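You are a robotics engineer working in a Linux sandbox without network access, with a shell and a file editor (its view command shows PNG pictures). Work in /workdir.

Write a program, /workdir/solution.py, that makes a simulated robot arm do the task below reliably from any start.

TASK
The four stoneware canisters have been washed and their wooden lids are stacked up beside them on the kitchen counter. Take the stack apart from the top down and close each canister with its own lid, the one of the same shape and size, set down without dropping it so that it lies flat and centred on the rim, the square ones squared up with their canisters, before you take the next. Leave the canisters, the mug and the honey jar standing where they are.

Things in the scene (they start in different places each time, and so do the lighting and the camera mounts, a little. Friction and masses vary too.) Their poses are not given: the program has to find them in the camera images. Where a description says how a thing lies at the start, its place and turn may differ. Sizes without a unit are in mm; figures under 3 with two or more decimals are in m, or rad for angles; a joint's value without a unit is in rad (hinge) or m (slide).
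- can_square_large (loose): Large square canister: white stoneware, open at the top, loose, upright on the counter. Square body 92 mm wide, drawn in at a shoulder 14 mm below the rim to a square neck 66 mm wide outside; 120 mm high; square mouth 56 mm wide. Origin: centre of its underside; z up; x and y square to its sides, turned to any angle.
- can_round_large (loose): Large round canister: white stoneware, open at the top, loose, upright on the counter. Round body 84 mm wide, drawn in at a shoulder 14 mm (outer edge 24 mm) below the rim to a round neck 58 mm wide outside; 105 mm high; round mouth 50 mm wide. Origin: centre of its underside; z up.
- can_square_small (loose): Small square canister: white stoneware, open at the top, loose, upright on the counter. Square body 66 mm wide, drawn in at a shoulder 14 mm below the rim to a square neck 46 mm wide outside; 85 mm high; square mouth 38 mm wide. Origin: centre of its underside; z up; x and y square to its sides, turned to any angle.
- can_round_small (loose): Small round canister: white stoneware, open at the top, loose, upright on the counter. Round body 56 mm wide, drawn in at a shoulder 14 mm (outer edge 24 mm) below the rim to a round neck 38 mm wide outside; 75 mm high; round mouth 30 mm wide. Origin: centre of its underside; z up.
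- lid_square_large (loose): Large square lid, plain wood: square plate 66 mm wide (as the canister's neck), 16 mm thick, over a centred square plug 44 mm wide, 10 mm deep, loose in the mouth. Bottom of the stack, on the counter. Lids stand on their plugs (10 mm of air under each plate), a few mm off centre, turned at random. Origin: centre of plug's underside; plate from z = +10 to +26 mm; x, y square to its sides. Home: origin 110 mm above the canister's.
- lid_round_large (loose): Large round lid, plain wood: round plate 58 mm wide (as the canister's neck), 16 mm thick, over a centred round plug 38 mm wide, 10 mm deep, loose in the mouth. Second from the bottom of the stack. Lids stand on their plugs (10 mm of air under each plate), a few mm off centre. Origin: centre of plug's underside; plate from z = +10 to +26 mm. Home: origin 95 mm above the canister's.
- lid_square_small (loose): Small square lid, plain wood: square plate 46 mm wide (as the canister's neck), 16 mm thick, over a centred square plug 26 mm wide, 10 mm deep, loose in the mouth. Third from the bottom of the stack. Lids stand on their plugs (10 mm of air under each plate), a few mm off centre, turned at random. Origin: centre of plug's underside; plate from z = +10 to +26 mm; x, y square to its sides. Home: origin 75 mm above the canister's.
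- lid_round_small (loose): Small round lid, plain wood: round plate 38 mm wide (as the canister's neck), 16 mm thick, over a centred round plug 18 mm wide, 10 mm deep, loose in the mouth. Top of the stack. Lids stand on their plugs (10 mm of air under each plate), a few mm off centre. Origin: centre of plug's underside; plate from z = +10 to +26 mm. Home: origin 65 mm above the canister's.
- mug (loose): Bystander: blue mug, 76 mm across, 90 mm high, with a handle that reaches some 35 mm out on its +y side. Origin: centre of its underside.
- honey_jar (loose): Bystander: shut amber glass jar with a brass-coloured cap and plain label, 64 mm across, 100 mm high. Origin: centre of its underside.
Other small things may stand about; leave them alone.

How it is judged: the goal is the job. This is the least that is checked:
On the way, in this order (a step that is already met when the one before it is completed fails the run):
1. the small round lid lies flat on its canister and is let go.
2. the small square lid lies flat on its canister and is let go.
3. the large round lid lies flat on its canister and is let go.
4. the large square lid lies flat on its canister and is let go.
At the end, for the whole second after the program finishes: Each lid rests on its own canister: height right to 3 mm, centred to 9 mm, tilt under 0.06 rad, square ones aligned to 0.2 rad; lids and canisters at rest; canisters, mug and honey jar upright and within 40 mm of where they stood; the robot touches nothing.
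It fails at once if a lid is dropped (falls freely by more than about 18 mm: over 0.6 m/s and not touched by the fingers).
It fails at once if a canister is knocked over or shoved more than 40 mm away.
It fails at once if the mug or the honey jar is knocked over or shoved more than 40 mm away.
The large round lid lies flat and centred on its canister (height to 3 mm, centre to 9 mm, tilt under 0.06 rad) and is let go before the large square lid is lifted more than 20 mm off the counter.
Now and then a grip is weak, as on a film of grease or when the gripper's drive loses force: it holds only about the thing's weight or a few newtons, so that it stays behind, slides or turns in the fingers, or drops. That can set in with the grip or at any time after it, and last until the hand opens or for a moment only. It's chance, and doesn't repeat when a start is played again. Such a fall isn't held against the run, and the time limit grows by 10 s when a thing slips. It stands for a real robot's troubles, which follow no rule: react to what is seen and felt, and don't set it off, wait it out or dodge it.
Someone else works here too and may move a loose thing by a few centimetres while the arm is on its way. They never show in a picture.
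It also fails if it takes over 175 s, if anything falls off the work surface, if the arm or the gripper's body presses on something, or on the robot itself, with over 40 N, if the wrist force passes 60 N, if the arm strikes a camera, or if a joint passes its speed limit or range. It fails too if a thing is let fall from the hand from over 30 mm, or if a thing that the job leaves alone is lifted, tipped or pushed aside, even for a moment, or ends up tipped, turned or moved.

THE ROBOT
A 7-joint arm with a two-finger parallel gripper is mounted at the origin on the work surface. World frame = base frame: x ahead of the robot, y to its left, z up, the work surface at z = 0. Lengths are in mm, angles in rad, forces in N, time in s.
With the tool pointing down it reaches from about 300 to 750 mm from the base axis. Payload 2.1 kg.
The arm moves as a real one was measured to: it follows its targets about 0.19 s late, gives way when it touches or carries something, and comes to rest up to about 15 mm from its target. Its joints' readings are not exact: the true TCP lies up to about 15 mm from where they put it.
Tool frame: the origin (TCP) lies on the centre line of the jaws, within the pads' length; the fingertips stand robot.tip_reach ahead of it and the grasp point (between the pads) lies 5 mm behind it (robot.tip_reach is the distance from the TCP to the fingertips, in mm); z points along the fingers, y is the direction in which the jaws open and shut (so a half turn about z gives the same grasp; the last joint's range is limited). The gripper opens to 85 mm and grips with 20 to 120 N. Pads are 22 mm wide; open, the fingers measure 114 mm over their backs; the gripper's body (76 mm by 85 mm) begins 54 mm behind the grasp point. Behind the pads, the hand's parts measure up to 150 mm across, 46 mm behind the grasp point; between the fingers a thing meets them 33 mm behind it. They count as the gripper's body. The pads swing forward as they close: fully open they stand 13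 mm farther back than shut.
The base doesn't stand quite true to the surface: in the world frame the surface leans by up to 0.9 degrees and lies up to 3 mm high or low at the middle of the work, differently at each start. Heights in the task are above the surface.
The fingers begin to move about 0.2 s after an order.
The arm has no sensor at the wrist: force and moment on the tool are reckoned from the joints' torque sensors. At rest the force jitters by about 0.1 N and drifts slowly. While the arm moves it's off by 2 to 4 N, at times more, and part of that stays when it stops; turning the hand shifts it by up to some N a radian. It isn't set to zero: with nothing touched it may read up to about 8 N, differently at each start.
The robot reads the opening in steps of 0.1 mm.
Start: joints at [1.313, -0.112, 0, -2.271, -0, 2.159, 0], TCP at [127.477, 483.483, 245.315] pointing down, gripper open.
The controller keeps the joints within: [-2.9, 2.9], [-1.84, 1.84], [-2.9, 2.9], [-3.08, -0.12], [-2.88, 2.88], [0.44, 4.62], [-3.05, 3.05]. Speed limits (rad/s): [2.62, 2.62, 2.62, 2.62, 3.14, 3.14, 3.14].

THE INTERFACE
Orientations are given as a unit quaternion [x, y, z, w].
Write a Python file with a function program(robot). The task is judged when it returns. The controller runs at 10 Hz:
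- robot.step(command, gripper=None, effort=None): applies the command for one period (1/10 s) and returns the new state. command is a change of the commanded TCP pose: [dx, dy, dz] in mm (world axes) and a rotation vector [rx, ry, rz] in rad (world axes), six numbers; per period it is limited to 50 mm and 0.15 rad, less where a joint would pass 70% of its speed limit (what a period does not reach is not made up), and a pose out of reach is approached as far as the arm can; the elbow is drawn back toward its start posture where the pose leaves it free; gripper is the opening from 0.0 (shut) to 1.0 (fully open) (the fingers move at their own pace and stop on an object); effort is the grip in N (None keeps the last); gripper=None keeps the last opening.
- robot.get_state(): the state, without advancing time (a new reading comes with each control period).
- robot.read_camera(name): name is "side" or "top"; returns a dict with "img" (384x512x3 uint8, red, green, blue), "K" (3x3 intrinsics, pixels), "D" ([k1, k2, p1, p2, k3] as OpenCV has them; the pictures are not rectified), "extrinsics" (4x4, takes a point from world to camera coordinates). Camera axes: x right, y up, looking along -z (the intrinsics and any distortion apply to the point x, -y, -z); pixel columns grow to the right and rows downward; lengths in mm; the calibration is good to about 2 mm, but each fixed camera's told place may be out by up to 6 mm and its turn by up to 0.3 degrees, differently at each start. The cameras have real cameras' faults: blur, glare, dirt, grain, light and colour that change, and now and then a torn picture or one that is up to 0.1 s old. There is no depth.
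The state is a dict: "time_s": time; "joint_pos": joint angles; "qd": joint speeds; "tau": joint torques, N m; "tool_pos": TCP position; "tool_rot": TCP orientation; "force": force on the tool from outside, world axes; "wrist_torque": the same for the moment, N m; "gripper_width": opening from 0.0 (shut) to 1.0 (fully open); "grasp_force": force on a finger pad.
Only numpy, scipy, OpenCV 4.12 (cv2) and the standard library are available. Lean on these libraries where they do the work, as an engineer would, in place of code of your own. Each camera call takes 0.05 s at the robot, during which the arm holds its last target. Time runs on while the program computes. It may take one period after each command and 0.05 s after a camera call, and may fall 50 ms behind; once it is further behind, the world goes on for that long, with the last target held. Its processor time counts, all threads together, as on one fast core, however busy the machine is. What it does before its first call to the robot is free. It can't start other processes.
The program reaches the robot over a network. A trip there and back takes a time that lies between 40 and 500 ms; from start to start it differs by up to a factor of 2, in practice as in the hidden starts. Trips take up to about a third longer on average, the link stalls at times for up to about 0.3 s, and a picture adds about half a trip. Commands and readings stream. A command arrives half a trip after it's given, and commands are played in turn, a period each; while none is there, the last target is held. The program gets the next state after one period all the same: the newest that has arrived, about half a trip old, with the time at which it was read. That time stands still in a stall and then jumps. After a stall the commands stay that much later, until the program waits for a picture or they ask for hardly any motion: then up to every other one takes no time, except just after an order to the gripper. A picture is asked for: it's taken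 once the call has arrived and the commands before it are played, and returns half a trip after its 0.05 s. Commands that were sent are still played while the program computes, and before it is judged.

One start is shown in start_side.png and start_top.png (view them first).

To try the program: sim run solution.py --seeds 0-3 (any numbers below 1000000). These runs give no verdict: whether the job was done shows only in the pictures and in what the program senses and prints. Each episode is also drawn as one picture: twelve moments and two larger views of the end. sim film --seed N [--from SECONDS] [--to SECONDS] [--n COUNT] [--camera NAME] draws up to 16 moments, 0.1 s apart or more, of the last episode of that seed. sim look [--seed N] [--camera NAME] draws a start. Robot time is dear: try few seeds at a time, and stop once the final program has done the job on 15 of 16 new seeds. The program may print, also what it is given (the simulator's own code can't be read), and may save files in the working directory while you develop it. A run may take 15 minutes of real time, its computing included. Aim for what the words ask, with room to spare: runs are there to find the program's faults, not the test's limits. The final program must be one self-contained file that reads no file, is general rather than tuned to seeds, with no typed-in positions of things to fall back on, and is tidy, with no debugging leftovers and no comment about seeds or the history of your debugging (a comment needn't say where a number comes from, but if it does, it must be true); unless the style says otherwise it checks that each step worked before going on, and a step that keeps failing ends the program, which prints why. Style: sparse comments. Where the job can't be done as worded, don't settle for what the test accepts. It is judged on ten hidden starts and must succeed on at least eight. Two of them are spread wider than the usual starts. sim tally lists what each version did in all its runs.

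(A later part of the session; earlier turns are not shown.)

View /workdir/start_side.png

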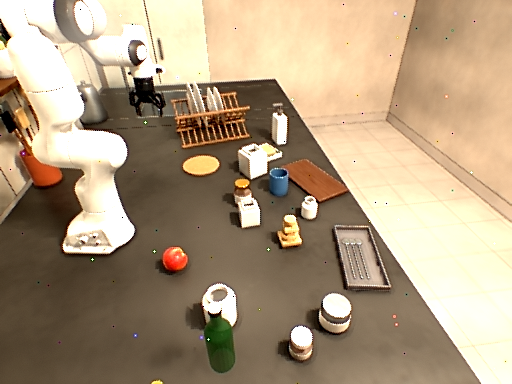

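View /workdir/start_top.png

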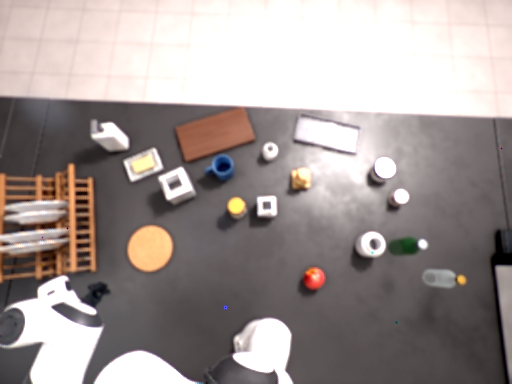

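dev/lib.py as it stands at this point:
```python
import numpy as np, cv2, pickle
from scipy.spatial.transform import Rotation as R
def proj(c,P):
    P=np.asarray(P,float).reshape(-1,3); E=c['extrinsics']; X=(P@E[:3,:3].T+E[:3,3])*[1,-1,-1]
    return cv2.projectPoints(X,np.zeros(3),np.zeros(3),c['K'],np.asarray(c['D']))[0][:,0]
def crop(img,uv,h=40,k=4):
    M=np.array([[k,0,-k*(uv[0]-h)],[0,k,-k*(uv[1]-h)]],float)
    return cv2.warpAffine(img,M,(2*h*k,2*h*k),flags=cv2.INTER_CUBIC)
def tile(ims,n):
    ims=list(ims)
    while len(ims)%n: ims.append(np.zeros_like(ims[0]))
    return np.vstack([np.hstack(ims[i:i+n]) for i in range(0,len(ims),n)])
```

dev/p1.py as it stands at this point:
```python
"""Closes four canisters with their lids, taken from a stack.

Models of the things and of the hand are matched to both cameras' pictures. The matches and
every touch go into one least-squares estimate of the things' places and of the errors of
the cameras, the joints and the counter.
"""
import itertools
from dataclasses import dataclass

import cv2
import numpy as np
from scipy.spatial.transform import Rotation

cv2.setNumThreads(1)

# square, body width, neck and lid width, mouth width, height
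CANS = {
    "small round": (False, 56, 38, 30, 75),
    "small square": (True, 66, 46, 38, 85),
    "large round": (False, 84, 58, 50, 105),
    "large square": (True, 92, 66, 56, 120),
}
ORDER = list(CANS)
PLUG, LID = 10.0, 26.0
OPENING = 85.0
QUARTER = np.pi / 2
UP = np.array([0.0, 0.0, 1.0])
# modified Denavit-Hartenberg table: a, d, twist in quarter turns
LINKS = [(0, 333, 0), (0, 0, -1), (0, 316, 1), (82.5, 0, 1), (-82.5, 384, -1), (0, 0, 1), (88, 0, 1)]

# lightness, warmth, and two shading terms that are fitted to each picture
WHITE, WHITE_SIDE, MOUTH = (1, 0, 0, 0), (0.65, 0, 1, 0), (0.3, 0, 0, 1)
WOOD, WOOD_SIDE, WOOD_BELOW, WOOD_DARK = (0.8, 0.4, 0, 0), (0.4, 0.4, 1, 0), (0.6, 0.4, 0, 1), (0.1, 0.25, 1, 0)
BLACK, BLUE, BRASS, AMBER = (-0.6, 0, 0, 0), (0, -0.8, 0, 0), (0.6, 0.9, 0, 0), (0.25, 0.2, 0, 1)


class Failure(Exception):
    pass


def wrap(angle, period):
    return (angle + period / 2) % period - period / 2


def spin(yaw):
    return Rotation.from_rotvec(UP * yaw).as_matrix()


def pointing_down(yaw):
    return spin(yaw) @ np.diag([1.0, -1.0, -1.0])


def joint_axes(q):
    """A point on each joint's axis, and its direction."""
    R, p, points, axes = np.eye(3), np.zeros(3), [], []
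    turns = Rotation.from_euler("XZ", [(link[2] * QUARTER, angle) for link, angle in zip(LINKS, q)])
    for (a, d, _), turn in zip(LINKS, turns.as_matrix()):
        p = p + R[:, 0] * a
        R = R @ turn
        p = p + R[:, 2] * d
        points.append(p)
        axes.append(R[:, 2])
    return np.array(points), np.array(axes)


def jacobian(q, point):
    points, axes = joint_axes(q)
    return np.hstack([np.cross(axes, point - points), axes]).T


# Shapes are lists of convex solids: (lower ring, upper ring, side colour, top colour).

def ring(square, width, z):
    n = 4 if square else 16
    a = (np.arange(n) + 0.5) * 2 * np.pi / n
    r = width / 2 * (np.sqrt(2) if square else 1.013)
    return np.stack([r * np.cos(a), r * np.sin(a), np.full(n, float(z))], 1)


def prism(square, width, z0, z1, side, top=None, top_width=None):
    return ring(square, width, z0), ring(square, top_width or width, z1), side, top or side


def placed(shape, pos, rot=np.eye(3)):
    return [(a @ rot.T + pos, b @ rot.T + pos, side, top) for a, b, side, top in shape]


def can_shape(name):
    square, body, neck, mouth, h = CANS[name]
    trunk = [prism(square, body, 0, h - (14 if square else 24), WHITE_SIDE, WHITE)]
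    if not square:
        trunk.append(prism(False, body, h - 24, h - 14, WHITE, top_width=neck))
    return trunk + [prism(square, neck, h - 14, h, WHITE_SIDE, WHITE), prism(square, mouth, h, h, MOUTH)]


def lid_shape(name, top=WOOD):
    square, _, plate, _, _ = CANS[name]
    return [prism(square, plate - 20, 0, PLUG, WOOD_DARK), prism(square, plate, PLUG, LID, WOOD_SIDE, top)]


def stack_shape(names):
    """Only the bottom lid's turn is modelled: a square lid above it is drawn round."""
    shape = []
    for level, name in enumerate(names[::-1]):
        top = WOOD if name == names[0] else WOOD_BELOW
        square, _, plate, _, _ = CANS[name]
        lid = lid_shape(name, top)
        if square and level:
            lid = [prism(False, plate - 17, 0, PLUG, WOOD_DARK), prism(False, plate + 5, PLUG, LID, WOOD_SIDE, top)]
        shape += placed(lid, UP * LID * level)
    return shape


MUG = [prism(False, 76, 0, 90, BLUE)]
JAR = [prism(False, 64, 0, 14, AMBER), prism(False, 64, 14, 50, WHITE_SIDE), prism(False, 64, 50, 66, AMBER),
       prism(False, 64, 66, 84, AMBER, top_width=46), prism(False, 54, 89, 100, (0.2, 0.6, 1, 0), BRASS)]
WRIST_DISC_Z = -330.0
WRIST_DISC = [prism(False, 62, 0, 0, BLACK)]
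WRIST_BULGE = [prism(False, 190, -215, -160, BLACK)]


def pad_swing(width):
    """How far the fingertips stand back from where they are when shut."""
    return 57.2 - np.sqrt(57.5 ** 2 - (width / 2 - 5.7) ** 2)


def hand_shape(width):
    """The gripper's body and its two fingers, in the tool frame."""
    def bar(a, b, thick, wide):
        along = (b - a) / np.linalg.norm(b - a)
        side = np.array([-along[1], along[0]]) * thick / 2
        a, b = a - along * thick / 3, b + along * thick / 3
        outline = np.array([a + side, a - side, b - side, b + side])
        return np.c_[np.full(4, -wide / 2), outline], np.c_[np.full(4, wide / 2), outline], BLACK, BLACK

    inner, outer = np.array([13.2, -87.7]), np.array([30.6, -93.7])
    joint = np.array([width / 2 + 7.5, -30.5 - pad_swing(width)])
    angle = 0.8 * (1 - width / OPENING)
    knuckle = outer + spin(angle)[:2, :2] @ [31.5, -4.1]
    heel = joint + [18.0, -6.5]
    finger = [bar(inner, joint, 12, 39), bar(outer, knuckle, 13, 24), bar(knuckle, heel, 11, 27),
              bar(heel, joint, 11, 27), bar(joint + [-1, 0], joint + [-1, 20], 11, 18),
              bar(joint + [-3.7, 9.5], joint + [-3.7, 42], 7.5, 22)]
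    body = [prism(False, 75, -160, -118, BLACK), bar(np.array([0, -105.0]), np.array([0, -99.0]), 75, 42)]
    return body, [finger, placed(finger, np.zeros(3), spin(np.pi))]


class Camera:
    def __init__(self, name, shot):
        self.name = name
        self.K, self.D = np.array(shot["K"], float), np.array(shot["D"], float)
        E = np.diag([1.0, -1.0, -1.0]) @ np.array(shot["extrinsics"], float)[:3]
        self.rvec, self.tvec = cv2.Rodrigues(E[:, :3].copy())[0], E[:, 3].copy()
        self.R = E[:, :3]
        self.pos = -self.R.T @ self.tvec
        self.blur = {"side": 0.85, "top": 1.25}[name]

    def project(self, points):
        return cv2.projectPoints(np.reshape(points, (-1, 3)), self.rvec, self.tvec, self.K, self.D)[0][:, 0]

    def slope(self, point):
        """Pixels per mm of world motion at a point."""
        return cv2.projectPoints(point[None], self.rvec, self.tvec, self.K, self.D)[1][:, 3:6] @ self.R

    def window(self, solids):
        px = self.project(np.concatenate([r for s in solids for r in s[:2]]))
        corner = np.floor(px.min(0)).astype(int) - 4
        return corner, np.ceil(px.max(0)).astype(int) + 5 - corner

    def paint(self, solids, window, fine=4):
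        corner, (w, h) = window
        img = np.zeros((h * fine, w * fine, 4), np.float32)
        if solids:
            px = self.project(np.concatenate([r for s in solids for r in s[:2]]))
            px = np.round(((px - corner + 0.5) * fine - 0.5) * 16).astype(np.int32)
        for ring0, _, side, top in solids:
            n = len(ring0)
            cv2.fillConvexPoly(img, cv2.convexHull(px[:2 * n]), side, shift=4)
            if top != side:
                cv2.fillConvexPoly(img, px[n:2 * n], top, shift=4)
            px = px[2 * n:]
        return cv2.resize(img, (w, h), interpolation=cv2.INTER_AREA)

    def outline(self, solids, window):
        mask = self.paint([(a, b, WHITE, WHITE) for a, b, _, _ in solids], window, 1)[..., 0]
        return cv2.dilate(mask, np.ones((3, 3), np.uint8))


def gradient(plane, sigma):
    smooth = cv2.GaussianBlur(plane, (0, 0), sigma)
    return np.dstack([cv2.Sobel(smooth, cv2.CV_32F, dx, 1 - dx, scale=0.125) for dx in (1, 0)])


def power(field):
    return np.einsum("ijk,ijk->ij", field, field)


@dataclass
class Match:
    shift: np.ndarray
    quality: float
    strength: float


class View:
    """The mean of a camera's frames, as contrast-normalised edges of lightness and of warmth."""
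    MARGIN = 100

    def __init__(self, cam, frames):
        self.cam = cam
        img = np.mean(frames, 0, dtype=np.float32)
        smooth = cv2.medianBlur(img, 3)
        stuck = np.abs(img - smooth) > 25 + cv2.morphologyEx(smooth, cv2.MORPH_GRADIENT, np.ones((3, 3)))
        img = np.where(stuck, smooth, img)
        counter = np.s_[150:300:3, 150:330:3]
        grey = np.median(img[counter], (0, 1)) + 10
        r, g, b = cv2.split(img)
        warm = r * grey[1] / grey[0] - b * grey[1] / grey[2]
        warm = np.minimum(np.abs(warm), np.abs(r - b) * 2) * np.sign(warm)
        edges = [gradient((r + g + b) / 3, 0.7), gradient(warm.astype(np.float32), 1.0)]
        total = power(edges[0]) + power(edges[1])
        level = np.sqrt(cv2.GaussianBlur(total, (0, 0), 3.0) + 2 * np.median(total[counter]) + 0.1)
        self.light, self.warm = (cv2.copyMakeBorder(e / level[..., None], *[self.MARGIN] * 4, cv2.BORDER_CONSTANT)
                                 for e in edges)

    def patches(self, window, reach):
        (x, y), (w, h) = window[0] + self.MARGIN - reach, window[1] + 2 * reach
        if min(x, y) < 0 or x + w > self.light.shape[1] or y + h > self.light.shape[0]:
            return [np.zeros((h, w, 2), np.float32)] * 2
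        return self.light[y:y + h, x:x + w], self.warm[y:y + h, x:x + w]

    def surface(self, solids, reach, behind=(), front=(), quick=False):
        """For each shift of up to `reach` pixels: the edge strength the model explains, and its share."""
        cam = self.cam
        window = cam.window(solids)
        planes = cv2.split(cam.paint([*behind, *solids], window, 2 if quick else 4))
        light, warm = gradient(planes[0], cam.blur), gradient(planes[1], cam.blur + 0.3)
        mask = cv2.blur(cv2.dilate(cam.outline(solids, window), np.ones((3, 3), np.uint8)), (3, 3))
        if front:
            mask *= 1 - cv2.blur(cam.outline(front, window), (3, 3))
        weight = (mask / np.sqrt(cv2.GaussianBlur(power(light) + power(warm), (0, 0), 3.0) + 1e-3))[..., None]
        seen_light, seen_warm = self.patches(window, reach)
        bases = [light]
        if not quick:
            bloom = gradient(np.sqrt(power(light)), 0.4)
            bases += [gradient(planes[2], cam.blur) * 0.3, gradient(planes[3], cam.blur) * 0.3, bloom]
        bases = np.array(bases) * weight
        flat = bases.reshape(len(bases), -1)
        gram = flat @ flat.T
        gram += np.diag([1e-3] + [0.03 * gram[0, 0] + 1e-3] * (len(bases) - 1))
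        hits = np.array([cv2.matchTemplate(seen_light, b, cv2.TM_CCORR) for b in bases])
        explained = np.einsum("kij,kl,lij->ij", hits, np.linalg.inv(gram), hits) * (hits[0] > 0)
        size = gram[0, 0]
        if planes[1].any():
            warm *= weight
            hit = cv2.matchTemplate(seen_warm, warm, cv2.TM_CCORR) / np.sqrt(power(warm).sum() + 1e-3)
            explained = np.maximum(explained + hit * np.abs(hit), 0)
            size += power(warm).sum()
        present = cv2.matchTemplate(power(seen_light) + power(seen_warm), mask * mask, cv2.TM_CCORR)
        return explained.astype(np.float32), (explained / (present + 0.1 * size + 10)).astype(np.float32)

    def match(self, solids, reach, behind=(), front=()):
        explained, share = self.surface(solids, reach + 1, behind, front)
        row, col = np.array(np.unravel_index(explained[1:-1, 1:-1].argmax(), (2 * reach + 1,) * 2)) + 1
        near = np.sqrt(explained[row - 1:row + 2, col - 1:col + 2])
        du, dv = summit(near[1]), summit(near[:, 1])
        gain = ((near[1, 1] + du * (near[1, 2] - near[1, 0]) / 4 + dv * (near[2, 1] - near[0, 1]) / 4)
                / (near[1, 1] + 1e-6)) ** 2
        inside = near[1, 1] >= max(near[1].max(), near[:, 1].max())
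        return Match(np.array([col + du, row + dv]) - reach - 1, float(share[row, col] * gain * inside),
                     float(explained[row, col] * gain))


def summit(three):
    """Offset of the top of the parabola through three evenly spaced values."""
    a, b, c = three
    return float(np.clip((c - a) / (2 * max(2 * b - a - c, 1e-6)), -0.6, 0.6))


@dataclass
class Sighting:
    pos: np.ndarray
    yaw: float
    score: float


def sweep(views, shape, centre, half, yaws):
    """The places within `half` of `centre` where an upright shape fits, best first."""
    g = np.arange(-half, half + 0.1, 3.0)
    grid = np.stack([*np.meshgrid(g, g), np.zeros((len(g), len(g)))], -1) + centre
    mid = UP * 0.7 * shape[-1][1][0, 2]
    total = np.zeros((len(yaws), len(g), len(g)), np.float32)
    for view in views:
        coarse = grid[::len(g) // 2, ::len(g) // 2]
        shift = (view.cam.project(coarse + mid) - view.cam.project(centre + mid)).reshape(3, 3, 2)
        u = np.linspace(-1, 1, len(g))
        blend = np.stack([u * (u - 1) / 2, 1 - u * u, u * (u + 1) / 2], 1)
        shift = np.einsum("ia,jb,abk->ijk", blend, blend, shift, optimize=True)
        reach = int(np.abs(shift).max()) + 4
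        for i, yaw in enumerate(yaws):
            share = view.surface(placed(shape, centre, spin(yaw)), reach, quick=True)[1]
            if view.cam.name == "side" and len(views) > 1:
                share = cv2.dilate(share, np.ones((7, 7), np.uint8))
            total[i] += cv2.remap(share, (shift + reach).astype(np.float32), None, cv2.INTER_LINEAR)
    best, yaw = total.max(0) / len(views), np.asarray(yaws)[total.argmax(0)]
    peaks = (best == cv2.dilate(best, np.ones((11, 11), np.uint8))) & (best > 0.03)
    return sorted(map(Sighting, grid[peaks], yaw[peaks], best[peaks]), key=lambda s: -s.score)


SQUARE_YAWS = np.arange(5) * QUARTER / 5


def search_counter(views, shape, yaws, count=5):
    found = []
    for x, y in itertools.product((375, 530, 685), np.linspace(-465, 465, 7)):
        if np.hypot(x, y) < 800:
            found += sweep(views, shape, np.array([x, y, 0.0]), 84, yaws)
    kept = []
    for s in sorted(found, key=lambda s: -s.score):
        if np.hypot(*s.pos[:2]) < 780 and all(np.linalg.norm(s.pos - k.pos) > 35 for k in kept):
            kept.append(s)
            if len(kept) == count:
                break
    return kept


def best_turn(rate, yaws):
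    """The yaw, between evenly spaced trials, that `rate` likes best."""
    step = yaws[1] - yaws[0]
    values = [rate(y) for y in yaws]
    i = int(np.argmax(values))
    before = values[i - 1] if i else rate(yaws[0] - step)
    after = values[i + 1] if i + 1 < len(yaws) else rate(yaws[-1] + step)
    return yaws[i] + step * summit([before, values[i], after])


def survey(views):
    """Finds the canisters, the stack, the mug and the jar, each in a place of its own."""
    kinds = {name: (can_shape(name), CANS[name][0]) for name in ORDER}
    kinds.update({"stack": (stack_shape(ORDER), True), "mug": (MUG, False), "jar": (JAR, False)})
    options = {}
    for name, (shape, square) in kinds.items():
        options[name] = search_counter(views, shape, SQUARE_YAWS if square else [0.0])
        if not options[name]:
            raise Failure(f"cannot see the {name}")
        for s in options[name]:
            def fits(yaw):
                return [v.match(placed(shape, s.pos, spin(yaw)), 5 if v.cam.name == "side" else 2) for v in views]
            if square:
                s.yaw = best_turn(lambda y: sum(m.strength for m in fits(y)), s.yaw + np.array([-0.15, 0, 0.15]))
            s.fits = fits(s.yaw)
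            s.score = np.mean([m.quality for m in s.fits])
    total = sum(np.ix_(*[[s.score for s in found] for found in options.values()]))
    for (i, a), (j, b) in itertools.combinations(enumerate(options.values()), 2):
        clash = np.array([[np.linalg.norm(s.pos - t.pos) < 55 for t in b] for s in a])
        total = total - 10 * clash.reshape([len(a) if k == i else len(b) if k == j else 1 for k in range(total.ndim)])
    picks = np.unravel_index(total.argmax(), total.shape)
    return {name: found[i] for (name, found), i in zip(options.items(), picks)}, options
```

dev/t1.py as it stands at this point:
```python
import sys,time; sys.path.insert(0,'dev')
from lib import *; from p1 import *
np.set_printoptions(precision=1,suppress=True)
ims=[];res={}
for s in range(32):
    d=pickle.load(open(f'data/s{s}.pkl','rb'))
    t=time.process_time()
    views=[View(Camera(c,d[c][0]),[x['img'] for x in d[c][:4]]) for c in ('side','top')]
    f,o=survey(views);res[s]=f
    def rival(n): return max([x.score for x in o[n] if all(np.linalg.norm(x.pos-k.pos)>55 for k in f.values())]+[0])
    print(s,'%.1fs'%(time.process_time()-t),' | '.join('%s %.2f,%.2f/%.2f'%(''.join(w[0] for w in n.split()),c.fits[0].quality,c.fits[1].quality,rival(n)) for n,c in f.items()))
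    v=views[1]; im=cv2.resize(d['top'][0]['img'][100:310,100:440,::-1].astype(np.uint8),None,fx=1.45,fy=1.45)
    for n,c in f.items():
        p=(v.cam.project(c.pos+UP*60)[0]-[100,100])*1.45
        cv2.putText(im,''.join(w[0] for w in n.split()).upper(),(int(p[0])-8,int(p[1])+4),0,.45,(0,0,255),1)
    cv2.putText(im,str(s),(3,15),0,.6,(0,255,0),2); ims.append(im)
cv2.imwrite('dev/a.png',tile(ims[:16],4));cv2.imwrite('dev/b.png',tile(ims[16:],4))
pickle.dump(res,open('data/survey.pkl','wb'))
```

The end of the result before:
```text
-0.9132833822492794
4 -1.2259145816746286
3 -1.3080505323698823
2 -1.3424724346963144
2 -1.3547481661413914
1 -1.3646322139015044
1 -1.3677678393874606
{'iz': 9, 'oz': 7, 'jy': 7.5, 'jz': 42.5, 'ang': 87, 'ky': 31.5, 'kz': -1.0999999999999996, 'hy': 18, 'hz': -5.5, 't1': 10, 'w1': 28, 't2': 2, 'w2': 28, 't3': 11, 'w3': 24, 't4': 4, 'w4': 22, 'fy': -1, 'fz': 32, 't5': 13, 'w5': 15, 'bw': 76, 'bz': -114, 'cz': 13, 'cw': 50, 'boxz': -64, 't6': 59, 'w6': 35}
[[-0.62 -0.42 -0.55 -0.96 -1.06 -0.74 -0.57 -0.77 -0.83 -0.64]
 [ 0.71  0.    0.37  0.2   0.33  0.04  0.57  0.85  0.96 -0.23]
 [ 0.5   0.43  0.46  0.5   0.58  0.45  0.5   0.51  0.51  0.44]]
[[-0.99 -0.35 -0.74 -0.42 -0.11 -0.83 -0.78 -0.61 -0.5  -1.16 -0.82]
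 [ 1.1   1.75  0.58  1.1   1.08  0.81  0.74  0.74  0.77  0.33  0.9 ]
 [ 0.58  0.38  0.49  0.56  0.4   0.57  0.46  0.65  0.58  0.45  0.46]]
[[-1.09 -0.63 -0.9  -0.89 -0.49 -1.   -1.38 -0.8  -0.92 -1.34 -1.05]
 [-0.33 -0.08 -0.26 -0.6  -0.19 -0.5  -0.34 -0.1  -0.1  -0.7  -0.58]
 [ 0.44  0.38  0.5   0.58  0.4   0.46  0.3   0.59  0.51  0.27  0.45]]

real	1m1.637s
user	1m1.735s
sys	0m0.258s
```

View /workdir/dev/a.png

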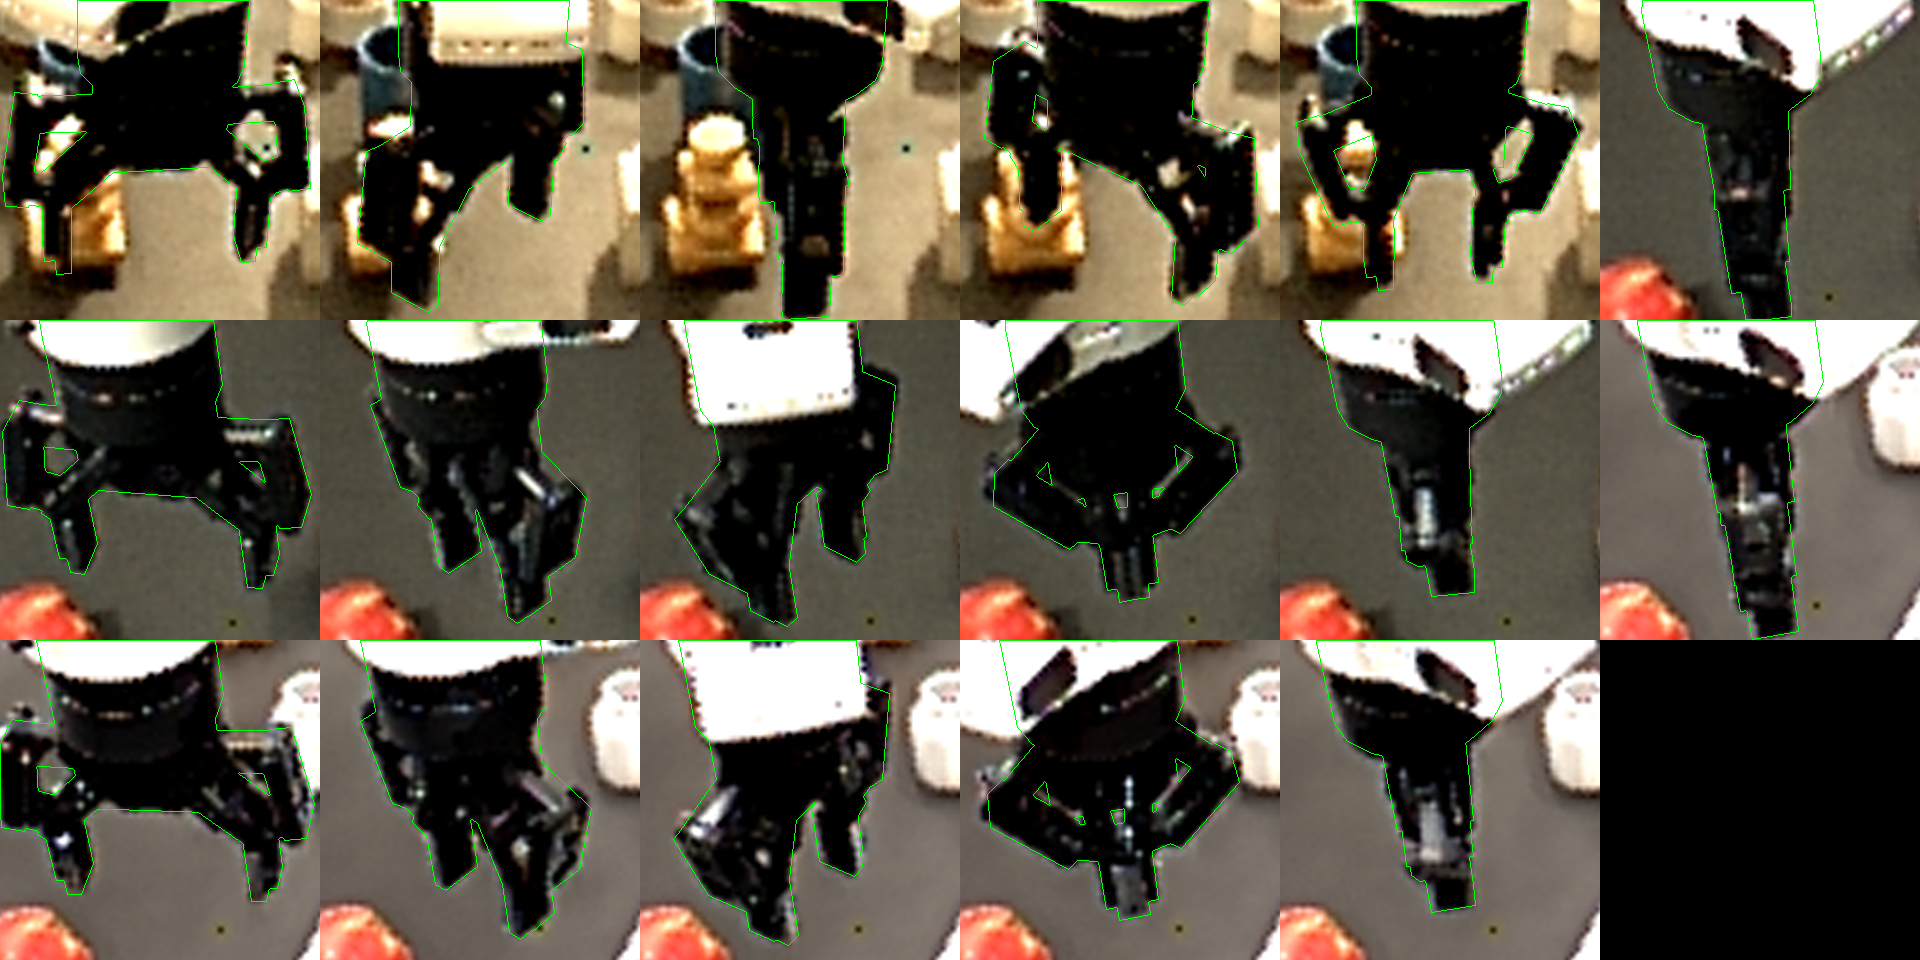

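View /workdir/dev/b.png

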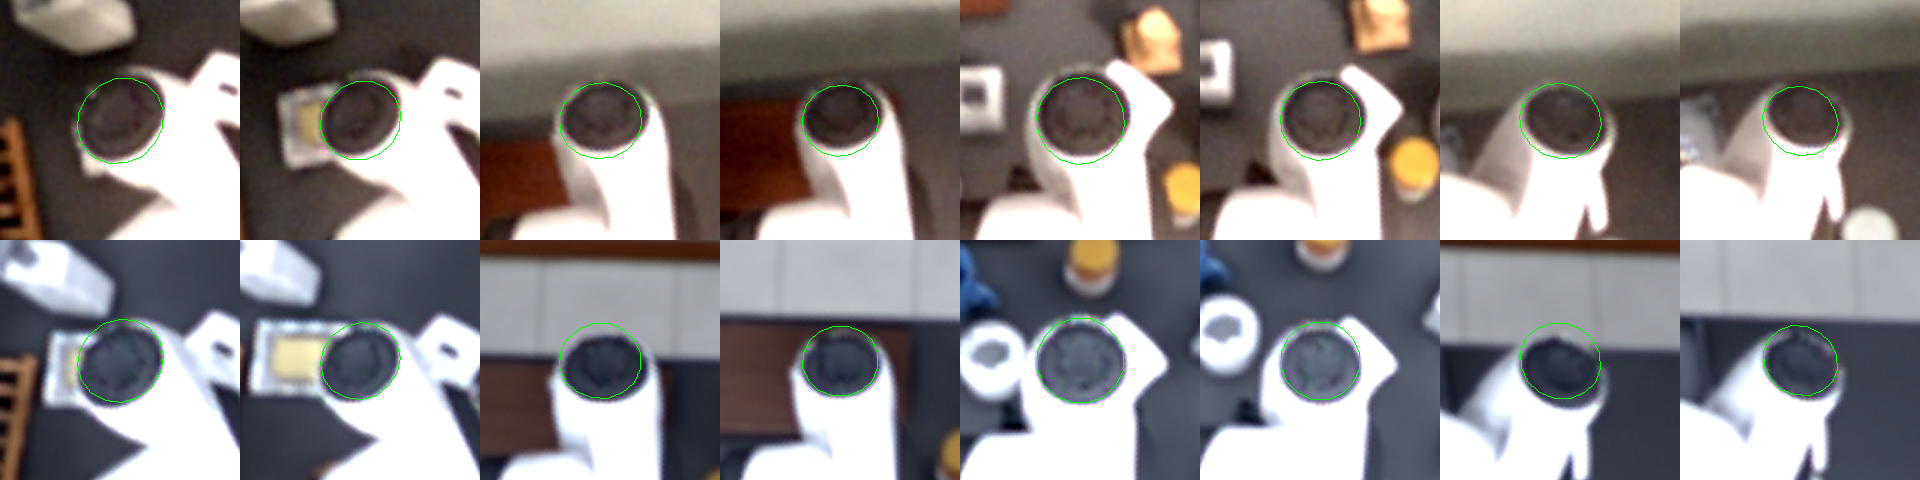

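```bash
cd /workdir; python3 - <<'E'
import sys,glob; sys.path.insert(0,'dev')
from lib import *
worst=[]
for s in range(32):
    d=pickle.load(open(f'data/s{s}.pkl','rb'));o=''
    for c in ('side','top'):
        F=np.array([x['img'].mean(2) for x in d[c]],np.float32);roi=np.s_[130:300,150:350]
        D=F[0]-F[1];hp=D-cv2.GaussianBlur(D,(0,0),3)
        o+=' %s med %3d sat %.2f noise %4.1f flick %4.1f |'%(c,np.median(F[0][roi]),(F[0][roi]>250).mean(),hp[roi].std()/1.41,cv2.GaussianBlur(D,(0,0),3)[roi].std())
        H=F-np.array([cv2.GaussianBlur(f,(0,0),3) for f in F]);e=np.abs(H-np.median(H,0)).mean((1,2))
        worst.append((e.max()/np.median(e),s,c,e.argmax()))
    print(s,o)
worst.sort(reverse=True);print(worst[:8])
cv2.imwrite('dev/a.png',tile([pickle.load(open(f'data/s{s}.pkl','rb'))[c][i]['img'][...,::-1] for _,s,c,i in worst[:6]],3))
E
```

View /workdir/dev/a.png

```text
0  side med 122 sat 0.02 noise  0.8 flick  0.1 | top med 122 sat 0.04 noise  1.1 flick  1.5 |
1  side med 151 sat 0.10 noise  1.7 flick  1.1 | top med 153 sat 0.06 noise  1.0 flick  0.3 |
2  side med 174 sat 0.19 noise  0.7 flick  0.4 | top med  97 sat 0.03 noise  8.3 flick  2.9 |
3  side med 141 sat 0.08 noise  3.0 flick  0.5 | top med 102 sat 0.04 noise  2.0 flick  0.9 |
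4  side med 106 sat 0.02 noise 30.2 flick  6.0 | top med 104 sat 0.03 noise  1.7 flick 10.2 |
5  side med 223 sat 0.38 noise  4.4 flick  1.2 | top med 165 sat 0.09 noise  0.5 flick  0.5 |
6  side med   0 sat 0.00 noise  1.1 flick  2.5 | top med 115 sat 0.03 noise 17.6 flick  8.2 |
7  side med 130 sat 0.07 noise  2.5 flick  5.7 | top med  94 sat 0.02 noise  0.4 flick  0.6 |
8  side med  92 sat 0.05 noise  2.2 flick  0.3 | top med 101 sat 0.03 noise  1.7 flick  2.0 |
9  side med 152 sat 0.12 noise  0.9 flick  2.7 | top med 213 sat 0.18 noise 15.0 flick  5.1 |
10  side med 128 sat 0.04 noise  2.2 flick 13.5 | top med 115 sat 0.03 noise  2.9 flick  1.3 |
11  side med 157 sat 0.12 noise  5.9 flick 44.4 | top med 255 sat 0.62 noise  3.1 flick 27.5 |
12  side med  71 sat 0.05 noise  2.6 flick 14.3 | top med 121 sat 0.03 noise  2.6 flick  0.9 |
13  side med 135 sat 0.03 noise  0.8 flick  0.1 | top med 112 sat 0.02 noise  8.4 flick  2.6 |
14  side med  36 sat 0.00 noise  2.6 flick  2.1 | top med 138 sat 0.10 noise  2.9 flick 16.3 |
15  side med  82 sat 0.04 noise  1.1 flick  3.2 | top med 103 sat 0.04 noise  1.6 flick  0.5 |
16  side med  81 sat 0.04 noise  3.2 flick  0.5 | top med 121 sat 0.03 noise  8.4 flick  2.9 |
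17  side med 113 sat 0.01 noise 12.8 flick  2.9 | top med 128 sat 0.06 noise  0.6 flick  4.3 |
18  side med 204 sat 0.16 noise  7.7 flick  1.3 | top med 218 sat 0.08 noise  4.0 flick  1.4 |
19  side med  75 sat 0.04 noise  0.8 flick  0.1 | top med  98 sat 0.02 noise  0.5 flick  0.1 |
20  side med  77 sat 0.04 noise  0.8 flick  0.1 | top med 135 sat 0.07 noise  3.4 flick 23.6 |
21  side med  84 sat 0.01 noise 14.8 flick  2.1 | top med 144 sat 0.06 noise  0.9 flick  0.7 |
22  side med 111 sat 0.07 noise  0.9 flick  2.0 | top med 113 sat 0.02 noise  1.9 flick 18.6 |
23  side med  98 sat 0.05 noise  4.2 flick  3.9 | top med  94 sat 0.04 noise  0.4 flick  0.1 |
24  side med 131 sat 0.08 noise  1.7 flick 10.8 | top med  90 sat 0.03 noise  0.4 flick  0.0 |
25  side med  83 sat 0.03 noise  3.1 flick 21.2 | top med 109 sat 0.05 noise  6.1 flick  2.3 |
26  side med 129 sat 0.14 noise  0.8 flick  2.0 | top med 108 sat 0.04 noise  0.5 flick  0.5 |
27  side med 109 sat 0.04 noise  6.2 flick 11.7 | top med  88 sat 0.02 noise  0.8 flick  3.2 |
28  side med  73 sat 0.04 noise  0.9 flick  0.3 | top med  81 sat 0.03 noise  1.1 flick  0.5 |
29  side med 169 sat 0.20 noise  1.7 flick  9.0 | top med  97 sat 0.05 noise  0.4 flick  0.3 |
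30  side med  81 sat 0.06 noise  0.8 flick  0.1 | top med  94 sat 0.03 noise  2.5 flick 14.2 |
31  side med 228 sat 0.22 noise  0.6 flick  0.1 | top med 113 sat 0.03 noise 15.5 flick  5.5 |
[(np.float32(2.4512157), 0, 'top', np.int64(0)), (np.float32(2.3298852), 24, 'top', np.int64(3)), (np.float32(1.966027), 7, 'top', np.int64(2)), (np.float32(1.8111221), 29, 'top', np.int64(0)), (np.float32(1.5425776), 23, 'top', np.int64(0)), (np.float32(1.510698), 1, 'side', np.int64(2)), (np.float32(1.5040627), 11, 'side', np.int64(2)), (np.float32(1.5038043), 20, 'top', np.int64(1))]
```

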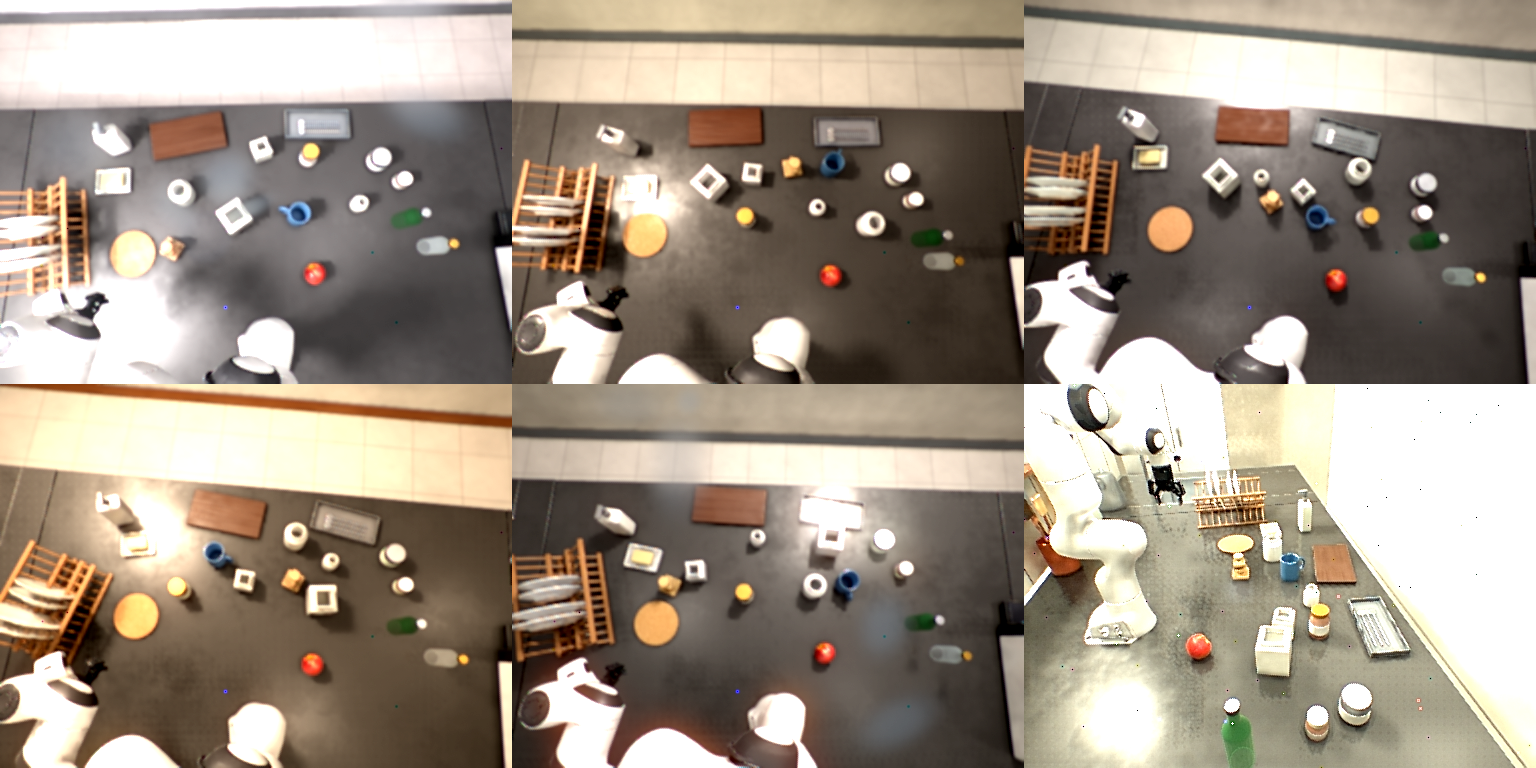

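```bash
cd /workdir; python3 - <<'E'
s=open('dev/p1.py').read()
a=s.index('    inner, outer = np.array([13.2');b=s.index('class Camera:')
s=s[:a]+'''    tip = TIP - pad_swing(width)
    inner, outer = np.array([13.2, -78.7]), np.array([30.6, -86.7])
    joint, pad = np.array([width / 2 + 7.5, tip - 42.5]), np.array([width / 2 + 3.75, tip])
    knuckle = outer + spin(0.87 * (1 - width / OPENING))[:2, :2] @ [31.5, -1.1]
    heel = joint + [18.0, -5.5]
    finger = [bar(inner, joint, 10, 28), bar(outer, knuckle, 2, 28), bar(knuckle, heel, 11, 24),
              bar(heel, joint, 4, 22), bar(joint + [-1, 0], joint + [-1, 32], 13, 15),
              bar(pad - [0, 35], pad - [0, 2.5], 7.5, 22)]
    body = [prism(False, 76, -160, -114, BLACK), prism(False, 76, -114, -101, BLACK, top_width=50),
            bar(np.array([0, -105.0]), np.array([0, -83.7]), 59, 35)]
    return body + finger + placed(finger, np.zeros(3), spin(np.pi))


'''+s[b:]
s=s.replace('OPENING = 85.0\n','OPENING, TIP = 85.0, 14.0\n')
s=s.replace("MUG = [prism(False, 76, 0, 90, BLUE)]\n","""HANDLE = placed([prism(True, 14, 20, 75, BLUE)], np.array([0, 48.0, 0])) + placed(
    [prism(True, 14, 25, 70, BLUE)], np.array([0, 65.0, 0]))
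MUG = [prism(False, 76, 0, 90, BLUE)]
""")
s=s.replace("prism(False, 64, 14, 50, WHITE_SIDE)","prism(False, 64, 14, 50, LABEL)").replace("(0.2, 0.6, 1, 0), BRASS)","BRASS_SIDE, BRASS)")
s=s.replace("BLACK, BLUE, BRASS, AMBER = (-0.6, 0, 0, 0), (0, -0.8, 0, 0), (0.6, 0.9, 0, 0), (0.25, 0.2, 0, 1)",
"BRASS, BRASS_SIDE, AMBER, LABEL = (0.8, 0.9, 0, 0), (0.2, 0.6, 0, 0), (0.15, 0.15, 0, 1), (0.35, 0, 1, 0)\nBLACK, BLUE = (-0.6, 0, 0, 0), (0, -0.8, 0, 0)")
s=s.replace('''        if front:
            mask *= 1 - cv2.blur(cam.outline(front, window), (3, 3))
''','''        seen_light, seen_warm = self.patches(window, reach)
        if front and quick:
            clear = 1 - cam.outline(front, (window[0] - reach, window[1] + 2 * reach))[..., None]
            seen_light, seen_warm = seen_light * clear, seen_warm * clear
        elif front:
            mask *= 1 - cv2.blur(cam.outline(front, window), (3, 3))
''').replace('''[..., None]
        seen_light, seen_warm = self.patches(window, reach)
        bases''','''[..., None]
        bases''')
s=s.replace("def sweep(views, shape, centre, half, yaws):","def sweep(views, shape, centre, half, yaws, front=lambda cam: ()):").replace(
"""        for i, yaw in enumerate(yaws):
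            share = view.surface(placed(shape, centre, spin(yaw)), reach, quick=True)[1]""","""        hiding = front(view.cam)
        for i, yaw in enumerate(yaws):
            share = view.surface(placed(shape, centre, spin(yaw)), reach, front=hiding, quick=True)[1]""")
s=s.replace('''            s.fits = fits(s.yaw)
            s.score = np.mean([m.quality for m in s.fits])
''','''            s.score = np.mean([m.quality for m in fits(s.yaw)])
            if name in CANS:
                mouth = placed([(*shape[-1][:2], BLACK, BLACK)], s.pos, spin(s.yaw))
                s.score += 0.6 * max(v.match(mouth, 3 if v.cam.name == "side" else 1).quality for v in views)
''')
s=s.replace("        self.light, self.warm =","        self.brightness = img.max(2)\n        self.light, self.warm =")
open('dev/p1.py','w').write(s)
E
sed -i "s/'%s %.2f,%.2f\/%.2f'/'%s %.2f\/%.2f'/; s/c.fits\[0\].quality,c.fits\[1\].quality,/c.score,/" dev/t1.py; cp data/survey.pkl data/survey0.pkl; python3 dev/t1.py; python3 - <<'E'
import sys; sys.path.insert(0,'dev')
from lib import *; from p1 import *
a,b=[pickle.load(open(f,'rb')) for f in('data/survey0.pkl','data/survey.pkl')]
for s in a:
    for n in a[s]:
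        if np.linalg.norm(a[s][n].pos-b[s][n].pos)>20: print(s,n,a[s][n].pos,b[s][n].pos)
P=np.array([t.pos for s in b for t in b[s].values()]);r=np.hypot(P[:,0],P[:,1]);print(r.min(),r.max(),np.arctan2(P[:,1],P[:,0]).min(),np.arctan2(P[:,1],P[:,0]).max())
print(sorted((int(np.linalg.norm(t.pos-b[s]['stack'].pos)),s,n) for s in b for n,t in b[s].items() if n!='stack')[:14])
for q in ([0,-.38,0,-2.52,0,2.14,0],[0,-.45,0,-2.5,0,2.05,0]):
    p,ax=joint_axes(q);print(p.round(),p[-1]+266.4*ax[-1])
E
```

```text
0 2.2s sr 1.14/0.00 | ss 0.94/0.44 | lr 0.88/0.13 | ls 0.90/0.20 | s 0.40/0.00 | m 0.19/0.09 | j 0.60/0.23
1 2.0s sr 0.68/0.54 | ss 0.76/0.35 | lr 0.72/0.33 | ls 0.62/0.32 | s 0.53/0.32 | m 0.32/0.08 | j 0.57/0.30
2 1.9s sr 0.93/0.44 | ss 0.84/0.38 | lr 0.99/0.10 | ls 0.65/0.15 | s 0.43/0.22 | m 0.17/0.05 | j 0.37/0.16
3 2.0s sr 0.57/0.54 | ss 0.92/0.28 | lr 0.91/0.18 | ls 0.98/0.30 | s 0.54/0.26 | m 0.17/0.03 | j 0.44/0.30
4 1.9s sr 0.99/0.53 | ss 0.91/0.34 | lr 0.87/0.19 | ls 0.72/0.24 | s 0.50/0.31 | m 0.22/0.06 | j 0.60/0.44
5 2.0s sr 0.82/0.61 | ss 0.89/0.39 | lr 0.80/0.15 | ls 0.67/0.35 | s 0.41/0.31 | m 0.19/0.04 | j 0.33/0.00
6 1.9s sr 0.67/0.22 | ss 0.79/0.38 | lr 0.81/0.21 | ls 0.56/0.23 | s 0.41/0.21 | m 0.17/0.07 | j 0.42/0.19
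7 2.0s sr 0.91/0.52 | ss 0.95/0.30 | lr 0.96/0.20 | ls 0.88/0.17 | s 0.45/0.22 | m 0.26/0.03 | j 0.61/0.18
8 2.0s sr 1.14/0.57 | ss 1.15/0.41 | lr 0.93/0.28 | ls 0.84/0.26 | s 0.60/0.28 | m 0.31/0.06 | j 0.55/0.00
9 2.1s sr 0.70/0.52 | ss 0.96/0.20 | lr 0.71/0.24 | ls 0.41/0.21 | s 0.32/0.28 | m 0.16/0.10 | j 0.48/0.26
10 2.0s sr 1.10/0.30 | ss 0.89/0.45 | lr 0.73/0.22 | ls 0.86/0.42 | s 0.43/0.31 | m 0.28/0.05 | j 0.59/0.30
11 2.0s sr 0.76/0.59 | ss 0.91/0.00 | lr 0.92/0.38 | ls 0.72/0.11 | s 0.35/0.28 | m 0.25/0.08 | j 0.45/0.42
12 2.1s sr 1.08/0.44 | ss 0.62/0.30 | lr 0.95/0.40 | ls 0.82/0.32 | s 0.65/0.29 | m 0.33/0.07 | j 0.62/0.00
13 2.1s sr 0.99/0.26 | ss 1.04/0.23 | lr 0.99/0.32 | ls 0.85/0.28 | s 0.61/0.17 | m 0.15/0.05 | j 0.56/0.25
14 2.0s sr 1.01/0.28 | ss 1.07/0.00 | lr 1.15/0.00 | ls 0.95/0.20 | s 0.36/0.31 | m 0.19/0.04 | j 0.39/0.29
15 2.0s sr 1.15/0.00 | ss 0.92/0.35 | lr 0.99/0.25 | ls 0.77/0.18 | s 0.60/0.29 | m 0.24/0.05 | j 0.53/0.31
16 2.0s sr 0.92/0.54 | ss 0.97/0.54 | lr 0.96/0.21 | ls 0.99/0.22 | s 0.57/0.14 | m 0.28/0.06 | j 0.44/0.32
17 1.9s sr 1.11/0.54 | ss 0.98/0.28 | lr 0.91/0.36 | ls 0.94/0.41 | s 0.44/0.00 | m 0.24/0.11 | j 0.32/0.22
18 2.0s sr 0.65/0.55 | ss 0.61/0.34 | lr 0.61/0.25 | ls 0.63/0.29 | s 0.36/0.00 | m 0.24/0.05 | j 0.41/0.00
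19 2.1s sr 1.16/0.43 | ss 0.92/0.46 | lr 1.06/0.38 | ls 0.96/0.32 | s 0.52/0.00 | m 0.38/0.03 | j 0.70/0.00
20 2.0s sr 1.12/0.00 | ss 0.99/0.47 | lr 0.93/0.16 | ls 0.68/0.23 | s 0.58/0.34 | m 0.19/0.06 | j 0.62/0.36
21 2.0s sr 0.90/0.45 | ss 0.96/0.10 | lr 0.92/0.20 | ls 0.98/0.19 | s 0.49/0.23 | m 0.28/0.05 | j 0.55/0.30
22 2.1s sr 1.08/0.47 | ss 0.91/0.39 | lr 1.06/0.36 | ls 0.92/0.16 | s 0.43/0.27 | m 0.20/0.05 | j 0.55/0.32
23 2.0s sr 1.16/0.51 | ss 1.00/0.17 | lr 1.05/0.27 | ls 0.67/0.26 | s 0.57/0.21 | m 0.19/0.11 | j 0.67/0.34
24 2.0s sr 0.86/0.35 | ss 0.95/0.32 | lr 0.72/0.09 | ls 0.81/0.25 | s 0.45/0.26 | m 0.21/0.04 | j 0.54/0.27
25 2.0s sr 1.13/0.19 | ss 1.15/0.39 | lr 0.94/0.20 | ls 0.94/0.22 | s 0.52/0.26 | m 0.32/0.03 | j 0.50/0.00
26 2.1s sr 1.19/0.57 | ss 0.98/0.25 | lr 0.96/0.31 | ls 0.78/0.31 | s 0.68/0.30 | m 0.35/0.08 | j 0.67/0.00
27 2.1s sr 1.14/0.48 | ss 1.01/0.09 | lr 1.14/0.21 | ls 1.00/0.20 | s 0.49/0.21 | m 0.27/0.04 | j 0.51/0.25
28 2.0s sr 1.05/0.34 | ss 1.08/0.27 | lr 1.03/0.19 | ls 1.04/0.17 | s 0.62/0.27 | m 0.20/0.04 | j 0.63/0.20
29 2.1s sr 0.81/0.42 | ss 0.96/0.19 | lr 0.79/0.16 | ls 0.91/0.19 | s 0.41/0.22 | m 0.13/0.06 | j 0.38/0.00
30 2.1s sr 1.05/0.00 | ss 1.03/0.47 | lr 1.14/0.25 | ls 0.90/0.31 | s 0.67/0.34 | m 0.22/0.06 | j 0.63/0.33
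31 2.1s sr 1.00/0.61 | ss 0.79/0.30 | lr 0.76/0.25 | ls 0.76/0.25 | s 0.44/0.00 | m 0.27/0.04 | j 0.48/0.00
2 jar [590. 498.   0.] [500. 319.   0.]
3 small round [667. 244.   0.] [429. 301.   0.]
5 small round [ 569. -528.    0.] [ 387. -358.    0.]
7 small round [ 506. -495.    0.] [584. 128.   0.]
420.09641750436293 743.2038751244506 -0.8024345228727291 0.8615558041302287
[(99, 7, 'small round'), (103, 19, 'small square'), (116, 27, 'large square'), (117, 23, 'small square'), (118, 7, 'small square'), (125, 16, 'jar'), (131, 29, 'large square'), (133, 13, 'small round'), (133, 14, 'jar'), (133, 16, 'mug'), (134, 17, 'small round'), (134, 31, 'mug'), (136, 3, 'mug'), (136, 9, 'large round')]
[[   0.    0.  333.]
 [   0.    0.  333.]
 [-117.    0.  626.]
 [ -41.    0.  657.]
 [ 327.   -0.  520.]
 [ 327.   -0.  520.]
 [ 415.   -0.  520.]] [ 4.15323169e+02 -2.59466037e-13  2.53190028e+02]
[[   0.    0.  333.]
 [   0.    0.  333.]
 [-137.    0.  618.]
 [ -63.    0.  653.]
 [ 316.   -0.  550.]
 [ 316.   -0.  550.]
 [ 404.   -0.  550.]] [ 4.03623424e+02 -2.71853771e-13  2.83181423e+02]
```

```bash
cd /workdir; python3 - <<'E'
import sys; sys.path.insert(0,'dev')
from lib import *; from p1 import *
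np.set_printoptions(precision=2,suppress=True,linewidth=200)
a,b=[pickle.load(open(f,'rb')) for f in('data/survey0.pkl','data/survey.pkl')]
kinds={n:can_shape(n) for n in ORDER};kinds.update(stack=stack_shape(ORDER),mug=MUG,jar=JAR[-1:])
for s in range(32):
    d=pickle.load(open(f'data/s{s}.pkl','rb'));o=''
    for n,sh in kinds.items():
        t=(a if s==3 else b)[s][n];o+=n[:1]+':'
        for c in('side','top'):
            cam=Camera(c,d[c][0]);img=np.mean([x['img'] for x in d[c][:4]],0)
            g=np.median(img[150:300:3,150:330:3],(0,1))+10
            sol=placed(sh,t.pos,spin(t.yaw));w=cam.window(sol);m=cv2.erode(cam.outline(sol,w),np.ones((5,5)))>0
            p=img[w[0][1]:w[0][1]+w[1][1],w[0][0]:w[0][0]+w[1][0]][m]+10
            wb=(p[:,0]/g[0]-p[:,2]/g[2])/(p[:,0]/g[0]+p[:,2]/g[2]); raw=(p[:,0]-p[:,2])/(p[:,0]+p[:,2])
            o+=' %3d'%(100*np.median(np.sign(wb)*np.minimum(abs(wb),2*abs(raw))))
        o+=' | '
    print(s,o)
d=pickle.load(open(f'data/s3.pkl','rb'))
views=[View(Camera(c,d[c][0]),[x['img'] for x in d[c][:4]]) for c in ('side','top')]
f,o=survey(views)
for n in('jar','small round'):
    for c in o[n]: print(n,c.pos,c.score)
E
```

```text
0 s:   0   0 | s:   0   0 | l:   0   0 | l:   0   0 | s:  30  16 | m: -53 -35 | j:  30  28 | 
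1 s:   0   0 | s:   0   0 | l:   0   0 | l:   0   0 | s:  16  13 | m: -39 -27 | j:  22  19 | 
2 s:   0  -1 | s:   0  -1 | l:   0   0 | l:   0   0 | s:  25  18 | m: -47 -40 | j:   0  -2 | 
3 s:   0   0 | s:   1   0 | l:   0   0 | l:   0   0 | s:  28  17 | m: -16 -35 | j:   0   0 | 
4 s:  -9   0 | s:  -5   0 | l:  -3   0 | l:  -7   0 | s:  23  26 | m: -17 -39 | j:  24  35 | 
5 s:   0   0 | s:   0   0 | l:   0   0 | l:   0   0 | s:  15   0 | m: -39 -33 | j:   8  20 | 
6 s:  23   0 | s:  15   0 | l:  20   0 | l:  21   0 | s:  14  17 | m:   0 -35 | j:  42  29 | 
7 s:   0   1 | s:   0   0 | l:   0   0 | l:   0   0 | s:  21  21 | m: -44 -46 | j:  26  40 | 
8 s:   0   0 | s:  -1   0 | l:   0   0 | l:  -3   0 | s:  19  19 | m: -41 -43 | j:  36  30 | 
9 s:  -2   0 | s:  -2   0 | l:  -2   0 | l:  -2   0 | s:  22   0 | m: -40 -28 | j:  21   7 | 
10 s:   1   0 | s:   1   0 | l:   1   0 | l:   1   0 | s:  14   7 | m: -29 -37 | j:  32  20 | 
11 s:  -3   0 | s:  -4   0 | l:  -2   0 | l:  -3   0 | s:  11   2 | m: -29  -7 | j:  12   0 | 
12 s:   0   0 | s:  -1   0 | l:  -1   0 | l:  -2   0 | s:  23  18 | m: -43 -38 | j:  42   7 | 
13 s:  -1   0 | s:  -1   0 | l:   0   0 | l:   0   0 | s:  30  24 | m: -56 -28 | j:   2  33 | 
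14 s:  -7   0 | s:  -9   0 | l:  -8   0 | l:  -5   0 | s:  24  20 | m: -52 -32 | j:  42   0 | 
15 s:  -2   0 | s:  -6   0 | l:  -4   0 | l:   0   0 | s:  12  22 | m: -45 -33 | j:  35  28 | 
16 s:   0   0 | s:   0   0 | l:  -5   0 | l:  -6   0 | s:  31  18 | m: -42 -36 | j:  58  23 | 
17 s:  -2   0 | s:  -3   0 | l:  -4   0 | l:  -2   0 | s:  26   8 | m: -38 -40 | j:   1   0 | 
18 s:   0   0 | s:   0   0 | l:   0   0 | l:   0   0 | s:  12   8 | m: -25 -22 | j:   3   0 | 
19 s:   0   0 | s:  -2   0 | l:  -4   0 | l:  -3   0 | s:  19  25 | m: -44 -39 | j:  43  32 | 
20 s:  -1   0 | s:  -2   0 | l:  -3   0 | l:   0   0 | s:  24  20 | m: -41 -29 | j:  42  37 | 
21 s:   1   0 | s:   0   0 | l:  -1   0 | l:   0   0 | s:  24  14 | m: -47 -34 | j:  15  28 | 
22 s:   0   0 | s:   1   0 | l:   1   0 | l:   1   0 | s:  23  19 | m: -53 -39 | j:  28  14 | 
23 s:   0  -1 | s:   0  -1 | l:  -1  -1 | l:  -1   0 | s:  22  25 | m: -53 -42 | j:  41  32 | 
24 s:   0  -3 | s:   0  -3 | l:   0  -3 | l:  -1  -1 | s:  23  19 | m: -42 -46 | j:  -4  26 | 
25 s:  -2   1 | s:  -2   0 | l:   0   0 | l:  -2   1 | s:  19  18 | m: -46 -34 | j:  30   4 | 
26 s:   0   1 | s:   0   0 | l:   0   0 | l:   0   0 | s:  22  25 | m: -40 -35 | j:  24  42 | 
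27 s:   0  -1 | s:   0  -2 | l:   0  -1 | l:  -1  -1 | s:  19  27 | m: -37 -43 | j:  28  12 | 
28 s:   0  -1 | s:  -3  -1 | l:  -2   0 | l:   0  -1 | s:  17  23 | m: -39 -39 | j:  41  27 | 
29 s:  -1  -3 | s:   0  -3 | l:  -2  -2 | l:  -1  -1 | s:   0  17 | m: -24 -39 | j:  15  -5 | 
30 s:   0   0 | s:   0   0 | l:   0   0 | l:   0   0 | s:  23  24 | m: -43 -42 | j:  46  29 | 
31 s:   0   0 | s:   0   0 | l:   0   0 | l:   0   0 | s:   2  23 | m: -23 -31 | j:   1  28 | 
jar [420. 289.   0.] 0.41222967952489853
jar [ 596. -444.    0.] 0.43700025975704193
jar [426.   9.   0.] 0.3051476553082466
jar [ 745. -116.    0.] 0.2952743470668793
jar [357. 134.   0.] 0.20109286904335022
small round [667. 244.   0.] 0.537595996260643
small round [429. 301.   0.] 0.565655629336834
small round [ 742. -125.    0.] 0.2831360101699829
small round [ 608. -447.    0.] 0.37218645215034485
small round [569. 531.   0.] 0.3798397362232208
```

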